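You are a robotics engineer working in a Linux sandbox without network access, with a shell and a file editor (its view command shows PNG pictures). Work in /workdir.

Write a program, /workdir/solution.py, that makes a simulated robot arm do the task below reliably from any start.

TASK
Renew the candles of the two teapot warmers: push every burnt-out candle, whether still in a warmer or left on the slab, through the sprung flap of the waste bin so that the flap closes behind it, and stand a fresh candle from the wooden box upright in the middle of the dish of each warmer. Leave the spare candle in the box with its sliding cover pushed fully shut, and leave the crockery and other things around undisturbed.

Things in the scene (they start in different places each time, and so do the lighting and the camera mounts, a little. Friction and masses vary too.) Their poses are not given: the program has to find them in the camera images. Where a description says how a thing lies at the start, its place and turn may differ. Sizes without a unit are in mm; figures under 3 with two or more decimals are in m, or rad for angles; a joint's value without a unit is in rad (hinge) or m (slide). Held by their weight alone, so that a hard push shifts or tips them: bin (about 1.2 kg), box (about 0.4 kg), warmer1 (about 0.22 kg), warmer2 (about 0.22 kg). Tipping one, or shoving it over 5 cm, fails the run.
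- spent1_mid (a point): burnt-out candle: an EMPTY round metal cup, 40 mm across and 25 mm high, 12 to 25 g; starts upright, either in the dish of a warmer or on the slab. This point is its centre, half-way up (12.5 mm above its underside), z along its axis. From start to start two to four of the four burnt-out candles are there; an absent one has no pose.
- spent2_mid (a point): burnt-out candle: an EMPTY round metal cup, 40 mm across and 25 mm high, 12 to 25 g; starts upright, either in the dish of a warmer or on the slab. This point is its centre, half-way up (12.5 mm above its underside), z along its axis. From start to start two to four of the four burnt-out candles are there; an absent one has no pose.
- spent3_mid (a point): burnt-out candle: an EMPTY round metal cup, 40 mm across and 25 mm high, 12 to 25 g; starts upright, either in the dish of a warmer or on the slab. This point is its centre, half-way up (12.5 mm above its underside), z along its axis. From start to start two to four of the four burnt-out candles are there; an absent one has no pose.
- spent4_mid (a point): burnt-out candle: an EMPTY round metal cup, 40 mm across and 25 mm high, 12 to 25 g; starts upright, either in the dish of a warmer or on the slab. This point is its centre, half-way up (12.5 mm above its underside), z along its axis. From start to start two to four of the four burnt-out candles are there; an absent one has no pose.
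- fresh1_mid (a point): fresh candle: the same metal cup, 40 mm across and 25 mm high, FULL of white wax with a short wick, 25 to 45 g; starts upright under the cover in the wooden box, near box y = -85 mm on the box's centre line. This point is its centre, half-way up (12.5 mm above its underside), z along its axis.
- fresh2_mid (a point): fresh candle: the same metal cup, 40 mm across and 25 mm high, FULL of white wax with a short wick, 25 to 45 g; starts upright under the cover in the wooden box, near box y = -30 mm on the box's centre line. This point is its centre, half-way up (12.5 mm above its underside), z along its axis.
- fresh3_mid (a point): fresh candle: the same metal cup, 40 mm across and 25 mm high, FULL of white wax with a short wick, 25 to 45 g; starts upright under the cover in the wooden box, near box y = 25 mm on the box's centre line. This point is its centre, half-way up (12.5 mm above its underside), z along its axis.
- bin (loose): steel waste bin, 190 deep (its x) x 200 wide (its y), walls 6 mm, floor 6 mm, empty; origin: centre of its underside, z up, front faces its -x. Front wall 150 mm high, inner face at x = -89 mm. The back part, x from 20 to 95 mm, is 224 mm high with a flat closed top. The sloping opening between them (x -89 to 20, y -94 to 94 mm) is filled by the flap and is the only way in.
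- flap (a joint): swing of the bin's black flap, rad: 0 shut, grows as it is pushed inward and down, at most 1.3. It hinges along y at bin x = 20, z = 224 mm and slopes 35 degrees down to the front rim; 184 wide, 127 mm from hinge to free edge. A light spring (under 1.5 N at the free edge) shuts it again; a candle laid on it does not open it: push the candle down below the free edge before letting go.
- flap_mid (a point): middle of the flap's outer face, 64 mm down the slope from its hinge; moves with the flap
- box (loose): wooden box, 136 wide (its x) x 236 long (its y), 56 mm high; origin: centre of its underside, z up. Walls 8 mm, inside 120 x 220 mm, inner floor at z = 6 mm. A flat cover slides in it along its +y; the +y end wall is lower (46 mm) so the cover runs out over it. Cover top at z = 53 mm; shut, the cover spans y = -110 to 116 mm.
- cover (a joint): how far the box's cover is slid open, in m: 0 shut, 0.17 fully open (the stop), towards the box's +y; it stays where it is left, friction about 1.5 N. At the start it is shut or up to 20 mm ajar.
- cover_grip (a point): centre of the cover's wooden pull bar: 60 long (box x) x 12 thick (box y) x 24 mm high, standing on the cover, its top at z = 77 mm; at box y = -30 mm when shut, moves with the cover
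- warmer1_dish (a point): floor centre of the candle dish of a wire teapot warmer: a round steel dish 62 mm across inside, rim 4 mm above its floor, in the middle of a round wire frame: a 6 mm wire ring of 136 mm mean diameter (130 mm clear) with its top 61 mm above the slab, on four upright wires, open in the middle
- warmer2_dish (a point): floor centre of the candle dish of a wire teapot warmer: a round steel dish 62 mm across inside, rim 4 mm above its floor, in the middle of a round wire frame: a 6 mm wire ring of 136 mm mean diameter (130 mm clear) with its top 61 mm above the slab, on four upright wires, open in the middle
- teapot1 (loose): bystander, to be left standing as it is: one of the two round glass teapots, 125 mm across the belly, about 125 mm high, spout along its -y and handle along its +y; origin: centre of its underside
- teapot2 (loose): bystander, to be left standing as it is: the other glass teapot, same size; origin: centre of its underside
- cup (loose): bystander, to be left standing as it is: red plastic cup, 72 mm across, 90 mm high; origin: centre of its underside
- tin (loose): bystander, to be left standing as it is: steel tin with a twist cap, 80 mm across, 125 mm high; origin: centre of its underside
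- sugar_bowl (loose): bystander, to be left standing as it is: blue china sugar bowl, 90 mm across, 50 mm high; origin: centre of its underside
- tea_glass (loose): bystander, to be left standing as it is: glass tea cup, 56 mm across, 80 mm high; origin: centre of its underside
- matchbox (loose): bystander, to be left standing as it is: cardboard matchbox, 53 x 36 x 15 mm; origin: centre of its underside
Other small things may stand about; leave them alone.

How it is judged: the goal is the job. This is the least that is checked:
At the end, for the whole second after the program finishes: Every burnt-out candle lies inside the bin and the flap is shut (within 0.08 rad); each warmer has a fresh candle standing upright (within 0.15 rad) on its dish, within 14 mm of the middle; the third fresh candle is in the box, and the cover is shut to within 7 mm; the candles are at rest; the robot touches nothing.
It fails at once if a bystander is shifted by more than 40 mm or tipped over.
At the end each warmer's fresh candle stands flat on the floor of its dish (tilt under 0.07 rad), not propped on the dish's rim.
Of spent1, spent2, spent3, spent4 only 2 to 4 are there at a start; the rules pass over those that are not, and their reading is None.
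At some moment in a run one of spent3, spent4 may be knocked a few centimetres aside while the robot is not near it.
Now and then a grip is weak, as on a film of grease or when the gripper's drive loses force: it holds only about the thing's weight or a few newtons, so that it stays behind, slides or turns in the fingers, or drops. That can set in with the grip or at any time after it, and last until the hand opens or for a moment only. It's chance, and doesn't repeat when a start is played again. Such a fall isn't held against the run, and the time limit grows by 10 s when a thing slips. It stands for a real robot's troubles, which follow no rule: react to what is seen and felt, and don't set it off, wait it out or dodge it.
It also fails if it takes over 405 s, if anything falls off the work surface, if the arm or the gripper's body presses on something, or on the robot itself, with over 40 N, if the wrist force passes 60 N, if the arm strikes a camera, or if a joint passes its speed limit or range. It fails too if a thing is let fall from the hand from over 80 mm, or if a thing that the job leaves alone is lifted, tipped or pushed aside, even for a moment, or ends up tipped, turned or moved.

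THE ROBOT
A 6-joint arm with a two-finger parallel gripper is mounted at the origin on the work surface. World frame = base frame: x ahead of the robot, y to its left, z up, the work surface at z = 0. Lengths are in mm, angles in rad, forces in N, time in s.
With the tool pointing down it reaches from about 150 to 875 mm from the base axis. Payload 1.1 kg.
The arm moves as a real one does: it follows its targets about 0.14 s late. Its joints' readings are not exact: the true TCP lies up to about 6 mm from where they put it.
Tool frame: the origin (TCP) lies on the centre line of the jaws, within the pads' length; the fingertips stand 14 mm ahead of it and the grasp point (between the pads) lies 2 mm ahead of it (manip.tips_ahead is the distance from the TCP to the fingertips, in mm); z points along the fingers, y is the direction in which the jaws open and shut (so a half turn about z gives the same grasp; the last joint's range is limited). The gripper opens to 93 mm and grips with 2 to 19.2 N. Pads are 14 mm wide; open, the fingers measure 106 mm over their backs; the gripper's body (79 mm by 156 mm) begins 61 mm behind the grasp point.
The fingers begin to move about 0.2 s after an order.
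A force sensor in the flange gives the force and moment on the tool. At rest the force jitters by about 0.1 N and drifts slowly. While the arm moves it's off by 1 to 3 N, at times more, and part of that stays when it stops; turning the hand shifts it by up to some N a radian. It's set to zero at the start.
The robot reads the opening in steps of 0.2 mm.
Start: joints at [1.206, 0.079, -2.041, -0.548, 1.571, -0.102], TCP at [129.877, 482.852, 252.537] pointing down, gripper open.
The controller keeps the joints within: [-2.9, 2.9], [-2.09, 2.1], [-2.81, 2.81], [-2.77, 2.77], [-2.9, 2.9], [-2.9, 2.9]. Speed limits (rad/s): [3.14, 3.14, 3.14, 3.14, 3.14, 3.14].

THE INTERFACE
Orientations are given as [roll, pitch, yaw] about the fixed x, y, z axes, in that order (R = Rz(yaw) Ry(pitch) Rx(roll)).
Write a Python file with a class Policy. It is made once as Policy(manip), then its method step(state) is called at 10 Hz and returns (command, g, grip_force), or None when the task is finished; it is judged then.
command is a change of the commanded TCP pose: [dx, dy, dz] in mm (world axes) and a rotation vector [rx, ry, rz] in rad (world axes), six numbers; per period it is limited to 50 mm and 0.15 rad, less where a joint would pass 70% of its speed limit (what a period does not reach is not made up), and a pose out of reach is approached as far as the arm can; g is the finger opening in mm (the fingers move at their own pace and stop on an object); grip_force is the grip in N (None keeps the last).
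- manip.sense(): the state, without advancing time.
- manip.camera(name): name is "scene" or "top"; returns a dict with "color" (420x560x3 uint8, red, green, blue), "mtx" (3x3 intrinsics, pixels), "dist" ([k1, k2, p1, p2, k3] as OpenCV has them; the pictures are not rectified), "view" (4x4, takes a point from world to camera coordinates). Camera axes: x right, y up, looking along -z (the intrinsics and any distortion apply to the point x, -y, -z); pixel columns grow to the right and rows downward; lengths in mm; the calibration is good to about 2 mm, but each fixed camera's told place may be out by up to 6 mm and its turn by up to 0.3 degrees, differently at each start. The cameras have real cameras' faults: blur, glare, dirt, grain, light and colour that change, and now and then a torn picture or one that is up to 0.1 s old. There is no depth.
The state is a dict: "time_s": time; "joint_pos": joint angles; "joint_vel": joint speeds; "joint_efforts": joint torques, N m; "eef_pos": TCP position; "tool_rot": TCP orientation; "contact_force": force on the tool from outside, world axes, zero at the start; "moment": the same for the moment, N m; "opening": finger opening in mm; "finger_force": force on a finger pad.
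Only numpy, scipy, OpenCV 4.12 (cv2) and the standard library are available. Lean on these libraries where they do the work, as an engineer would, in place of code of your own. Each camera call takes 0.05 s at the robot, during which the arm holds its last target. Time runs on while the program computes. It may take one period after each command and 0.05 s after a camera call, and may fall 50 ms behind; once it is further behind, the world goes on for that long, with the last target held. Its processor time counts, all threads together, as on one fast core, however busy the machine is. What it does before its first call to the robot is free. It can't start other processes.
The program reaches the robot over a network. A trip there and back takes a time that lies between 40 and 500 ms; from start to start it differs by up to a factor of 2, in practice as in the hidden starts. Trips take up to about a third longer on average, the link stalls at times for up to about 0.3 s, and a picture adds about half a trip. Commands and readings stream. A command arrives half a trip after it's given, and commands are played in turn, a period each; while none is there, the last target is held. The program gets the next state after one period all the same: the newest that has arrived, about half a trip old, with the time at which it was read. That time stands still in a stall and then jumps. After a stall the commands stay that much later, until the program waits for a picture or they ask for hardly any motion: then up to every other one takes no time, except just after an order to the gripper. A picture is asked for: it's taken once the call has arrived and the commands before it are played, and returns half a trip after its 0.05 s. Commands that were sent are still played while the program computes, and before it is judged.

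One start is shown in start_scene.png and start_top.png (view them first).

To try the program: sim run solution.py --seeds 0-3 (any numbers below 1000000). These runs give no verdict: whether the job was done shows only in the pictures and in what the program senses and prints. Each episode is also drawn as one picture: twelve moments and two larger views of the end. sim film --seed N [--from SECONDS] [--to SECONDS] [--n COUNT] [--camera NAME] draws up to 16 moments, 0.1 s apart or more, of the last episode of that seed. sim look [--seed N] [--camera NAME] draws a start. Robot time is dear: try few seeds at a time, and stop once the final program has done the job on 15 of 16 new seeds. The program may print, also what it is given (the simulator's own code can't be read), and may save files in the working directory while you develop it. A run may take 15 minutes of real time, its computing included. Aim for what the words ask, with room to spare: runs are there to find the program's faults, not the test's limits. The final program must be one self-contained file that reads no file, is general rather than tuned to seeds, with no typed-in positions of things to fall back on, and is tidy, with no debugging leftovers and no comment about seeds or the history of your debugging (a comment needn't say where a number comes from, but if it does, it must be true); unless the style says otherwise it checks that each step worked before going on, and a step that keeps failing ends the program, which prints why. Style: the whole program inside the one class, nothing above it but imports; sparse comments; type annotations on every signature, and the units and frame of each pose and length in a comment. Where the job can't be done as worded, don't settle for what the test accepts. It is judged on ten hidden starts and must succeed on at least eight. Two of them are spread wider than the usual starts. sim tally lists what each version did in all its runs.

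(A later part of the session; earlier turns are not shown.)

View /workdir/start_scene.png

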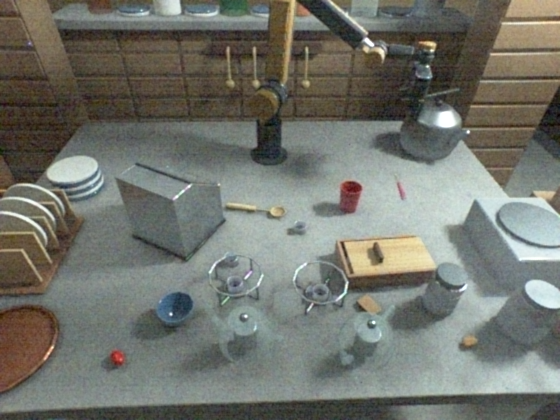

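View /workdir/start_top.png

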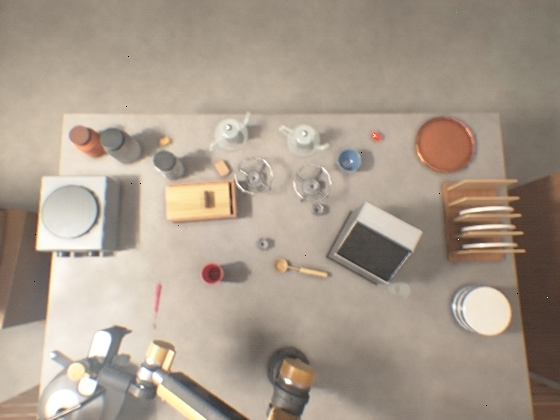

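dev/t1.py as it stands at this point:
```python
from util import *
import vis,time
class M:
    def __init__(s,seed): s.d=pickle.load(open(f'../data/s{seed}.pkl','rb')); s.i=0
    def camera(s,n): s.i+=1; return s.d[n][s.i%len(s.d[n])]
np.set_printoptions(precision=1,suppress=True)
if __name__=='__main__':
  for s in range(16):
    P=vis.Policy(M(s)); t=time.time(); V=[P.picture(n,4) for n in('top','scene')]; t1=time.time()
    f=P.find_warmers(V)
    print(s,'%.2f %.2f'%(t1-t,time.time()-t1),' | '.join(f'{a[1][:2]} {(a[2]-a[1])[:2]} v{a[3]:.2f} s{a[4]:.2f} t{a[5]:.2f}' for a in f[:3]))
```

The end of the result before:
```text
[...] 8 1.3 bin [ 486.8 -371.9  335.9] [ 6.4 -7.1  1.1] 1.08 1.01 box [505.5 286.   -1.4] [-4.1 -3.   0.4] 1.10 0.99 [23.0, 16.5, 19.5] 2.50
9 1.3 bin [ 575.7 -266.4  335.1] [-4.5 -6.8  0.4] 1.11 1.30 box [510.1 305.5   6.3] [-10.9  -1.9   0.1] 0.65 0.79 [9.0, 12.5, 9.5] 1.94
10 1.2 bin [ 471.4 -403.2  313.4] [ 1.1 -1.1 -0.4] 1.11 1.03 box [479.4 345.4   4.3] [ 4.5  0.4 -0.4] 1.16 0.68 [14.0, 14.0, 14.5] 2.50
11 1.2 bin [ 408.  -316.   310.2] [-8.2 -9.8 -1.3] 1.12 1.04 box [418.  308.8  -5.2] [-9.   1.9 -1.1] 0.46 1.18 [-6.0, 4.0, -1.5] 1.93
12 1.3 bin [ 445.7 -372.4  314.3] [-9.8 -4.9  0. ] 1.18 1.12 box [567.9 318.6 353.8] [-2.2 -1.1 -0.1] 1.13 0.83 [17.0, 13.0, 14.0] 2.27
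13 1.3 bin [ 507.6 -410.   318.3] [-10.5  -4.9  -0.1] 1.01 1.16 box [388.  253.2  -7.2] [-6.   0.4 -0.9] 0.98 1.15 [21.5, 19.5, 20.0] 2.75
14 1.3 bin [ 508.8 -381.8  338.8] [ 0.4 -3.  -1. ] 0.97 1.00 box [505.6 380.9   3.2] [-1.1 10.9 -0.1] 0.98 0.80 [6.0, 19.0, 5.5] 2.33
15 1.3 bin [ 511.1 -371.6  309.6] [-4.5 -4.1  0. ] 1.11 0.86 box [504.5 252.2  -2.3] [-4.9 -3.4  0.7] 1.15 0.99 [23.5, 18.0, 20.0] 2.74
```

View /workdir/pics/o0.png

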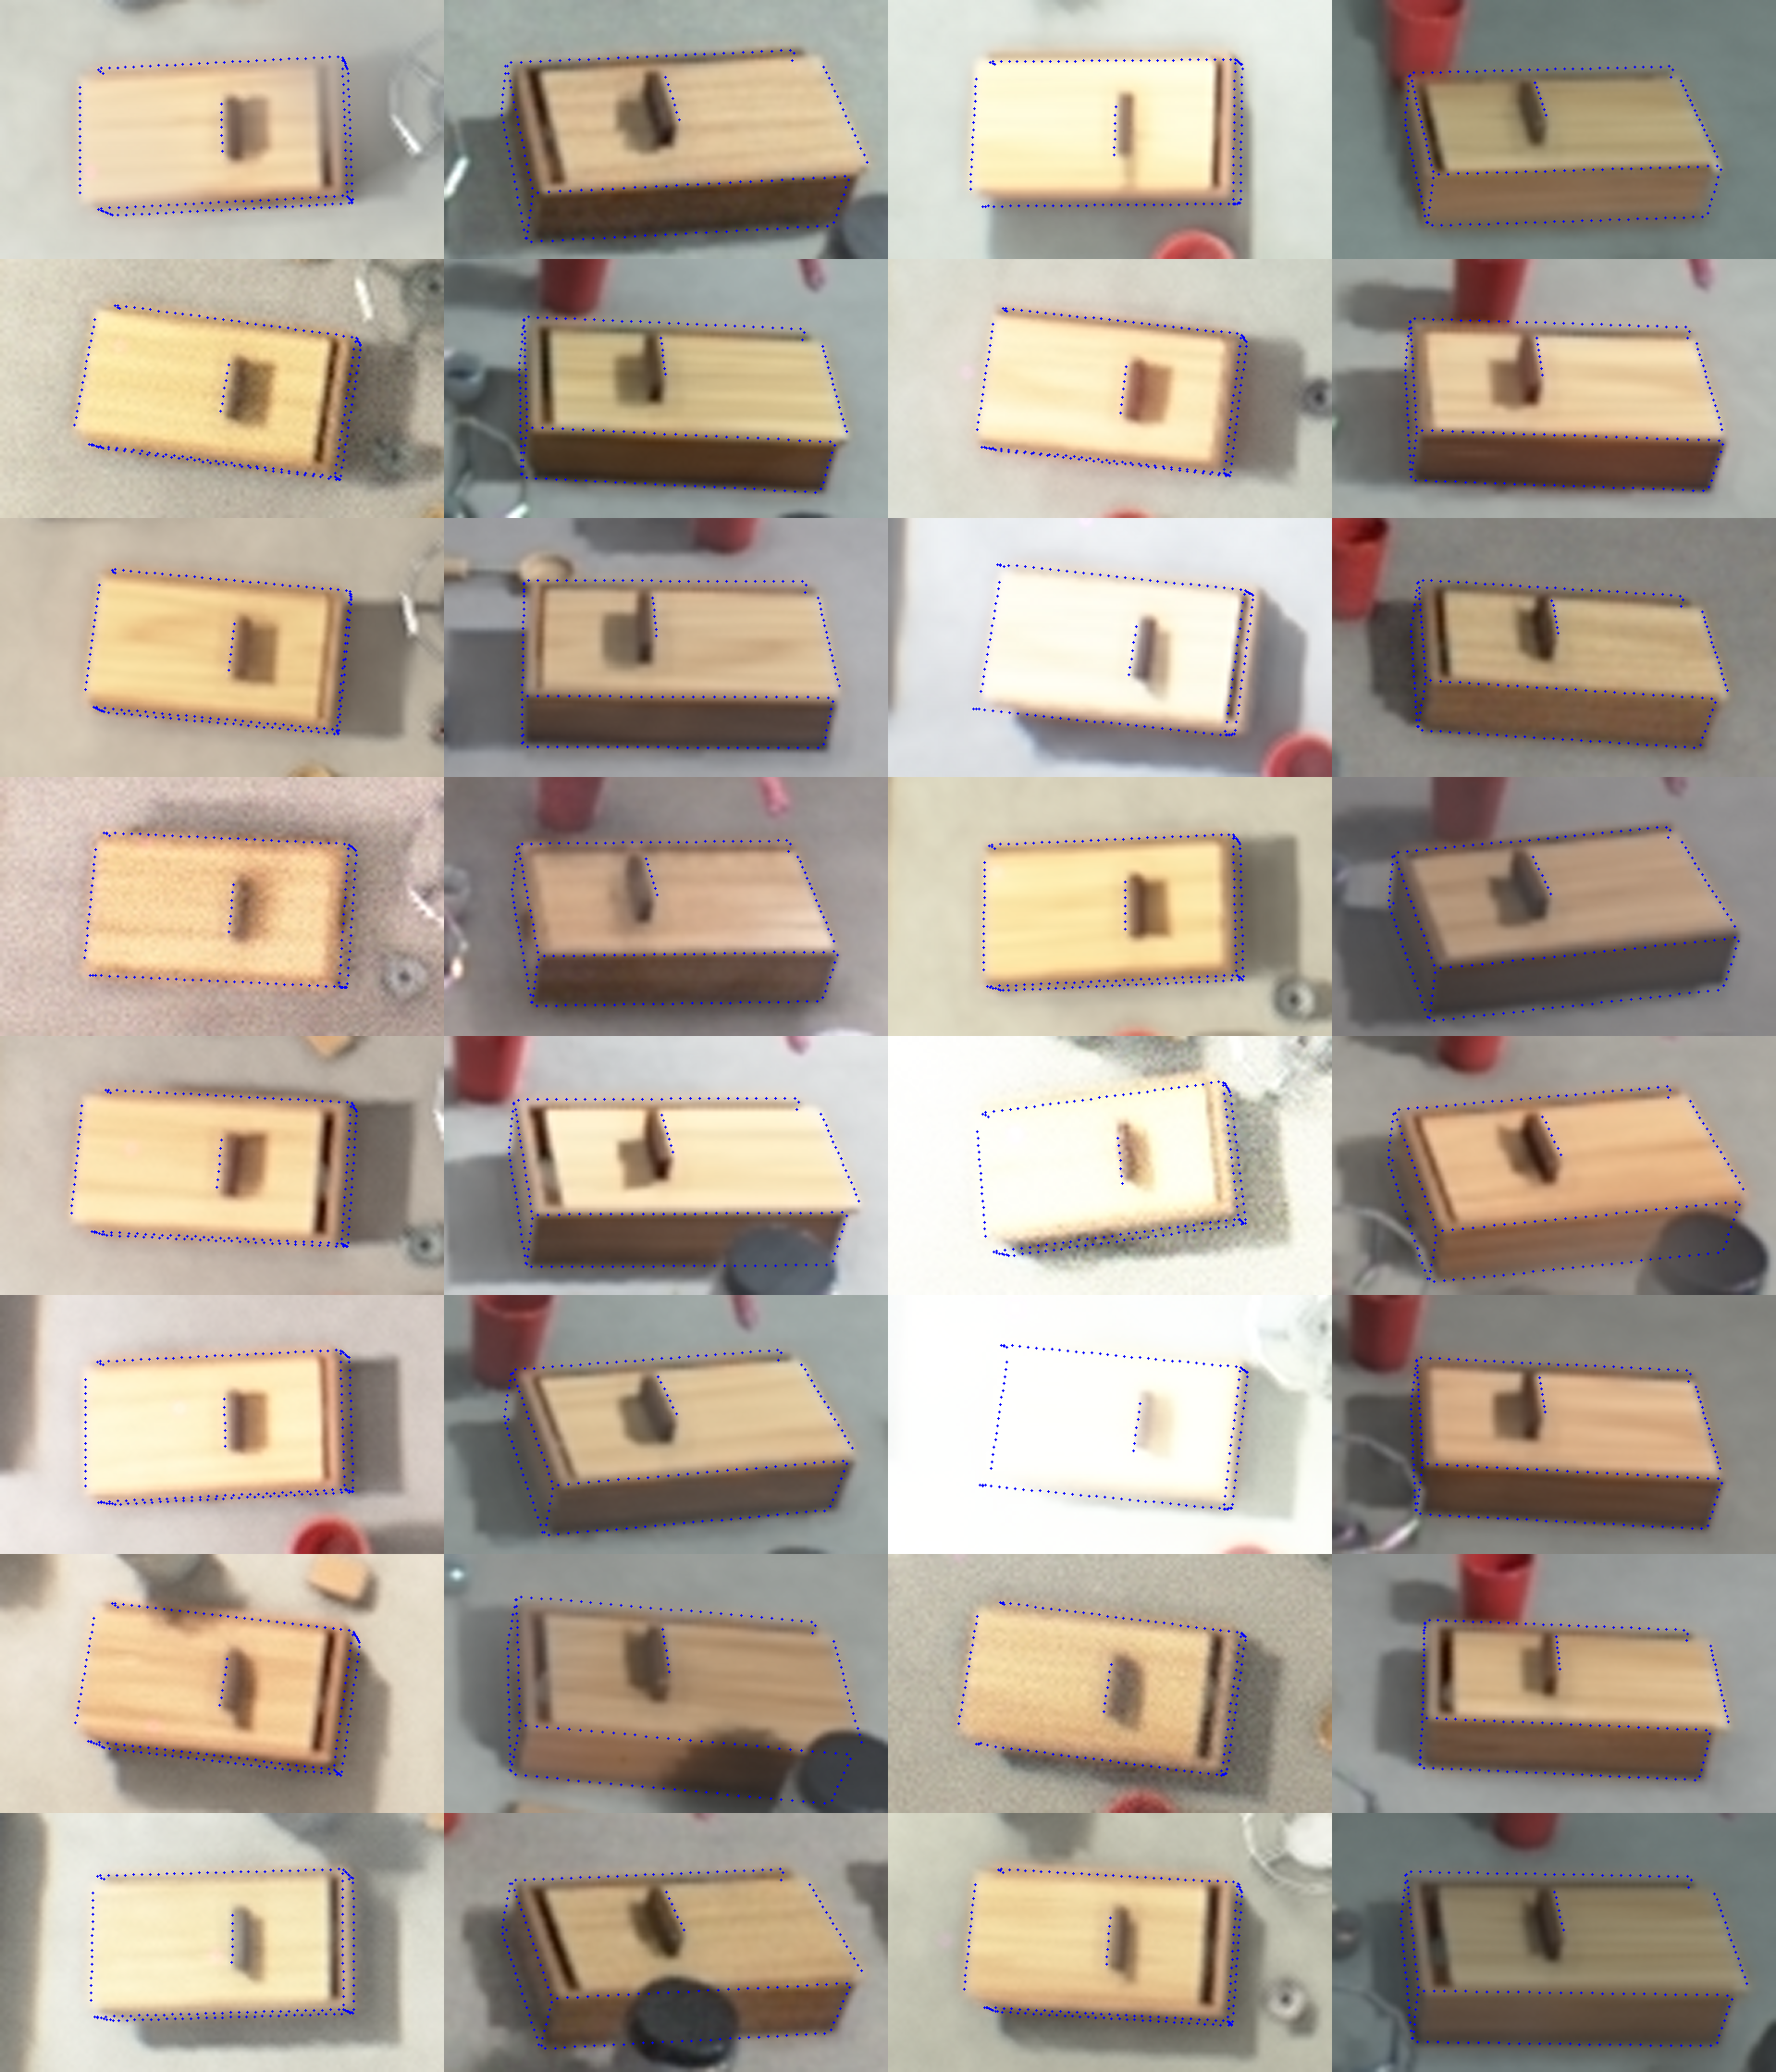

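```bash
cd /workdir/dev; cat >> vis.py <<'E'

    @staticmethod
    def block(xs: tuple, ys: tuple, zs: tuple) -> np.ndarray:
        return np.stack(np.meshgrid(xs, ys, zs), -1).reshape(-1, 3).astype(float)

    def render(self, view: dict, parts: list, corner: np.ndarray, size: np.ndarray) -> np.ndarray:
        layers, free = [], np.ones(size[::-1], np.float32)
        for part in parts:
            outline = (self.project(view, part) - corner + 0.5) * 5 - 0.5
            mask = np.zeros(size[::-1] * 5, np.uint8)
            cv2.fillConvexPoly(mask, cv2.convexHull(np.round(outline * 16).astype(np.int32)), 255, shift=4)
            layers.append(np.minimum(cv2.resize(mask, size, interpolation=cv2.INTER_AREA) / np.float32(255), free))
            free = free - layers[-1]
        return np.stack([cv2.GaussianBlur(layer, (0, 0), 0.8).ravel() for layer in layers + [free]], 1)

    def box_parts(self, state: np.ndarray) -> list:
        slide = np.array([0, state[3], 0])
        parts = [self.block((-30, 30), (-36, -24), (53, 77)) + slide, self.block((-68, 68), (-118, -110), (56,)),
                 self.block((-68, -60), (-118, 118), (56,)), self.block((60, 68), (-118, 118), (56,)),
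                 self.block((-60, 60), (-110, 116), (53,)) + slide, self.block((-60, 60), (-110, 110), (56,)),
                 self.block((-68, 68), (-118,), (0, 56)), self.block((-68, 68), (-118, 118), (0, 56))]
        return [self.place(state[:3], part) for part in parts]

    def refine_box(self, views: list, state: np.ndarray) -> np.ndarray:
        windows = []
        for view in views:
            corners = self.project(view, np.vstack(self.box_parts(state)))
            corner = corners.min(0).astype(int) - 5
            size = corners.max(0).astype(int) + 6 - corner
            near = cv2.dilate(1 - self.render(view, self.box_parts(state), corner, size)[:, -1].reshape(size[::-1]), np.ones((5, 5)))
            patch = cv2.getRectSubPix(view["color"], size, corner + (size - 1) / 2)
            windows.append((view, corner, size, near.ravel() > 0.3, cv2.cvtColor(patch / 255, cv2.COLOR_RGB2YCrCb).reshape(-1, 3) * 255))

        def residuals(change: np.ndarray) -> np.ndarray:
            out = []
            for view, corner, size, near, pixels in windows:
                layers = self.render(view, self.box_parts(state + change * [1, 1, 0.01, 1]), corner, size)[near]
                shades = np.linalg.solve(layers.T @ layers + 1e-3 * np.eye(layers.shape[1]), layers.T @ pixels[near])
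                out.append((layers @ shades - pixels[near]).ravel())
            return np.concatenate(out)

        def slopes(change: np.ndarray) -> np.ndarray:
            return np.stack([residuals(change + d) - residuals(change - d) for d in np.eye(4)], 1) / 2

        fit = optimize.least_squares(residuals, np.zeros(4), slopes, loss="soft_l1", f_scale=6, max_nfev=12, xtol=0.02)
        return state + fit.x * [1, 1, 0.01, 1]
E
cat > t3.py <<'E'
from t1 import *
ims=[]
for s in range(16):
    P=vis.Policy(M(s)); t=time.time(); V=[P.picture(n,4) for n in('top','scene')]; 
    P.bin,qb=P.find_bin(V); P.box,d,qx=P.find_box(V)
    f=P.find_warmers(V)
    W=np.array([a[0] for a in f[:2]]); m=P.warmer_model()
    sh,q=P.climb(lambda p:sum(P.support(V[0],'ridge',m,w+p) for w in W),[0,0,0],(2.5,2.5,0),10,1)
    sh,q=P.climb(lambda p:sum(P.support(V[0],'ridge',m,w+p) for w in W),sh,(1,1,0))
    P.shift['top']=sh
    P.box,d,qx=P.find_box(V)
    t1=time.time()
    st=np.r_[P.box,d]; r=[P.refine_box(v,st) for v in(V[:1],V[1:],V)]
    print(s,'%.1f'%(time.time()-t1),st,*[(a-st)*[1,1,57,1] for a in r],(r[0]-r[1])*[1,1,57,1],r[2][3].round(1))
    for i,v in enumerate(V):
        p=r[i][:3]; d=r[i][3]
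        o=(P.project(v,np.r_[p[:2],40])-[60,35]).astype(int)
        im=cv2.resize(v['color'][o[1]:o[1]+70,o[0]:o[0]+120],None,fx=4,fy=4,interpolation=cv2.INTER_CUBIC)
        cov=P.trace([[(-55,116+d,52),(55,116+d,52)],[(-26,-24+d,77),(26,-24+d,77)]])
        for md in[P.facing(v,P.box_model(),P.box),cov]:
            for q in (P.project(v,P.place(p,md[:,0]))-o+.5)*4-.5: cv2.circle(im,tuple(np.round(q).astype(int)),1,(0,0,255),-1)
        ims.append(im)
save('o0',grid(ims,4))
E
OMP_NUM_THREADS=1 python3 t3.py
```

View /workdir/pics/o0.png

```text
0 0.4 [553.  254.5   0.   20. ] [-0.3 -9.4  0.1  5. ] [ 1.7  6.1  0.3 -7.2] [ 1.5 -1.   0.3 -0.8] [ -1.9 -15.5  -0.1  12.3] 19.2
1 0.4 [394.  294.5   6.3  13.5] [ 1.2 -0.5  0.1 -0.9] [ 7.2  0.9  0.5 -2.3] [ 1.9  1.   0.1 -2.2] [-6.  -1.4 -0.5  1.4] 11.3
2 0.3 [474.5 287.5  -0.1  15.5] [ 0.6 -9.8  0.2  9.2] [ 2.4  0.1  0.4 -2.5] [ 2.  -0.4  0.4 -1.4] [-1.8 -9.9 -0.2 11.7] 14.1
3 0.5 [482.  276.5   6.2   6.5] [ 0.6 -9.2  0.1  6.7] [ 3.1 -3.9 -0.1  0.2] [ 1.7 -7.1 -0.1  4.2] [-2.5 -5.3  0.2  6.4] 10.7
4 0.4 [495.  164.   -0.1  12. ] [ 1.4 -7.4 -1.1  3.9] [-0.1 -2.2 -0.3  1.6] [ 1.  -4.6 -0.7  3. ] [ 1.5 -5.1 -0.8  2.3] 15.0
5 0.4 [396.  336.    6.2  13.5] [-0.1 -1.1 -0.2 -2. ] [ 1.3 -4.4  0.4  3.4] [ 1.4 -1.3  0.3 -0.7] [-1.4  3.2 -0.6 -5.4] 12.8
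6 0.4 [460.5 309.    6.2   6.5] [-0.9 -8.3  0.3  5.4] [ 8.6 -3.1 -0.   0.9] [ 1.5 -0.1  0.1 -1.7] [-9.5 -5.1  0.4  4.5] 4.8
7 0.5 [475.5 300.5   0.1   5.5] [ -0.  -10.5   0.8   5.5] [ 4.2 -6.4  0.1  5. ] [ 1.3 -8.7  0.6  6.1] [-4.2 -4.1  0.7  0.4] 11.6
8 0.5 [506.  285.5   6.3  20.5] [-1.7 -9.9  0.2  8.6] [ 8.8 -4.3 -0.4  0.3] [ 2.8 -0.9 -0.4 -1.2] [-10.5  -5.6   0.7   8.3] 19.3
9 0.5 [510.  305.5   0.1   9.5] [-7.1 -9.5 -0.2  6.3] [-0.7  5.  -0.2 -4.7] [-0.5  4.7 -0.4 -4.6] [ -6.4 -14.6  -0.   11. ] 4.9
10 0.3 [479.5 345.5   0.1  14.5] [ 1.3 -8.1 -0.2  5.1] [ 1.  -5.3  0.4  3.6] [ 1.4 -7.3  0.2  4.9] [ 0.4 -2.8 -0.5  1.5] 19.4
11 0.5 [418.  309.   -0.1  -1.5] [ -8.9 -10.7   0.6   5.2] [ 0.4 -4.2 -0.   5.7] [ 0.3 -5.2 -0.   6.5] [-9.4 -6.5  0.7 -0.5] 5.0
12 0.5 [567.5 318.5   6.2  14.5] [ 2.2  5.   0.7 -3.4] [ 6.1  3.6  2.  -5.7] [ 2.5  4.9  1.  -4.5] [-4.   1.4 -1.2  2.3] 10.0
13 0.4 [388.  253.5   6.2  20. ] [ 2.9  2.4  0.2 -4.1] [ 6.6 -0.5 -0.1 -3.3] [ 5.1  1.6  0.2 -4.3] [-3.7  3.   0.3 -0.8] 15.7
14 0.3 [506.5 370.5   0.   16. ] [-1.7 -0.4  0.4  0.9] [ 4.7 -7.   1.1  7.1] [0.7 0.1 0.5 0.4] [-6.4  6.5 -0.7 -6.2] 16.4
15 0.4 [504.5 252.5  -0.   20. ] [-0.7  2.3  0.3 -4. ] [ 8.4  0.7 -0.2 -3.8] [ 7.3  3.1  0.2 -5.2] [-9.1  1.6  0.5 -0.2] 14.8
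```

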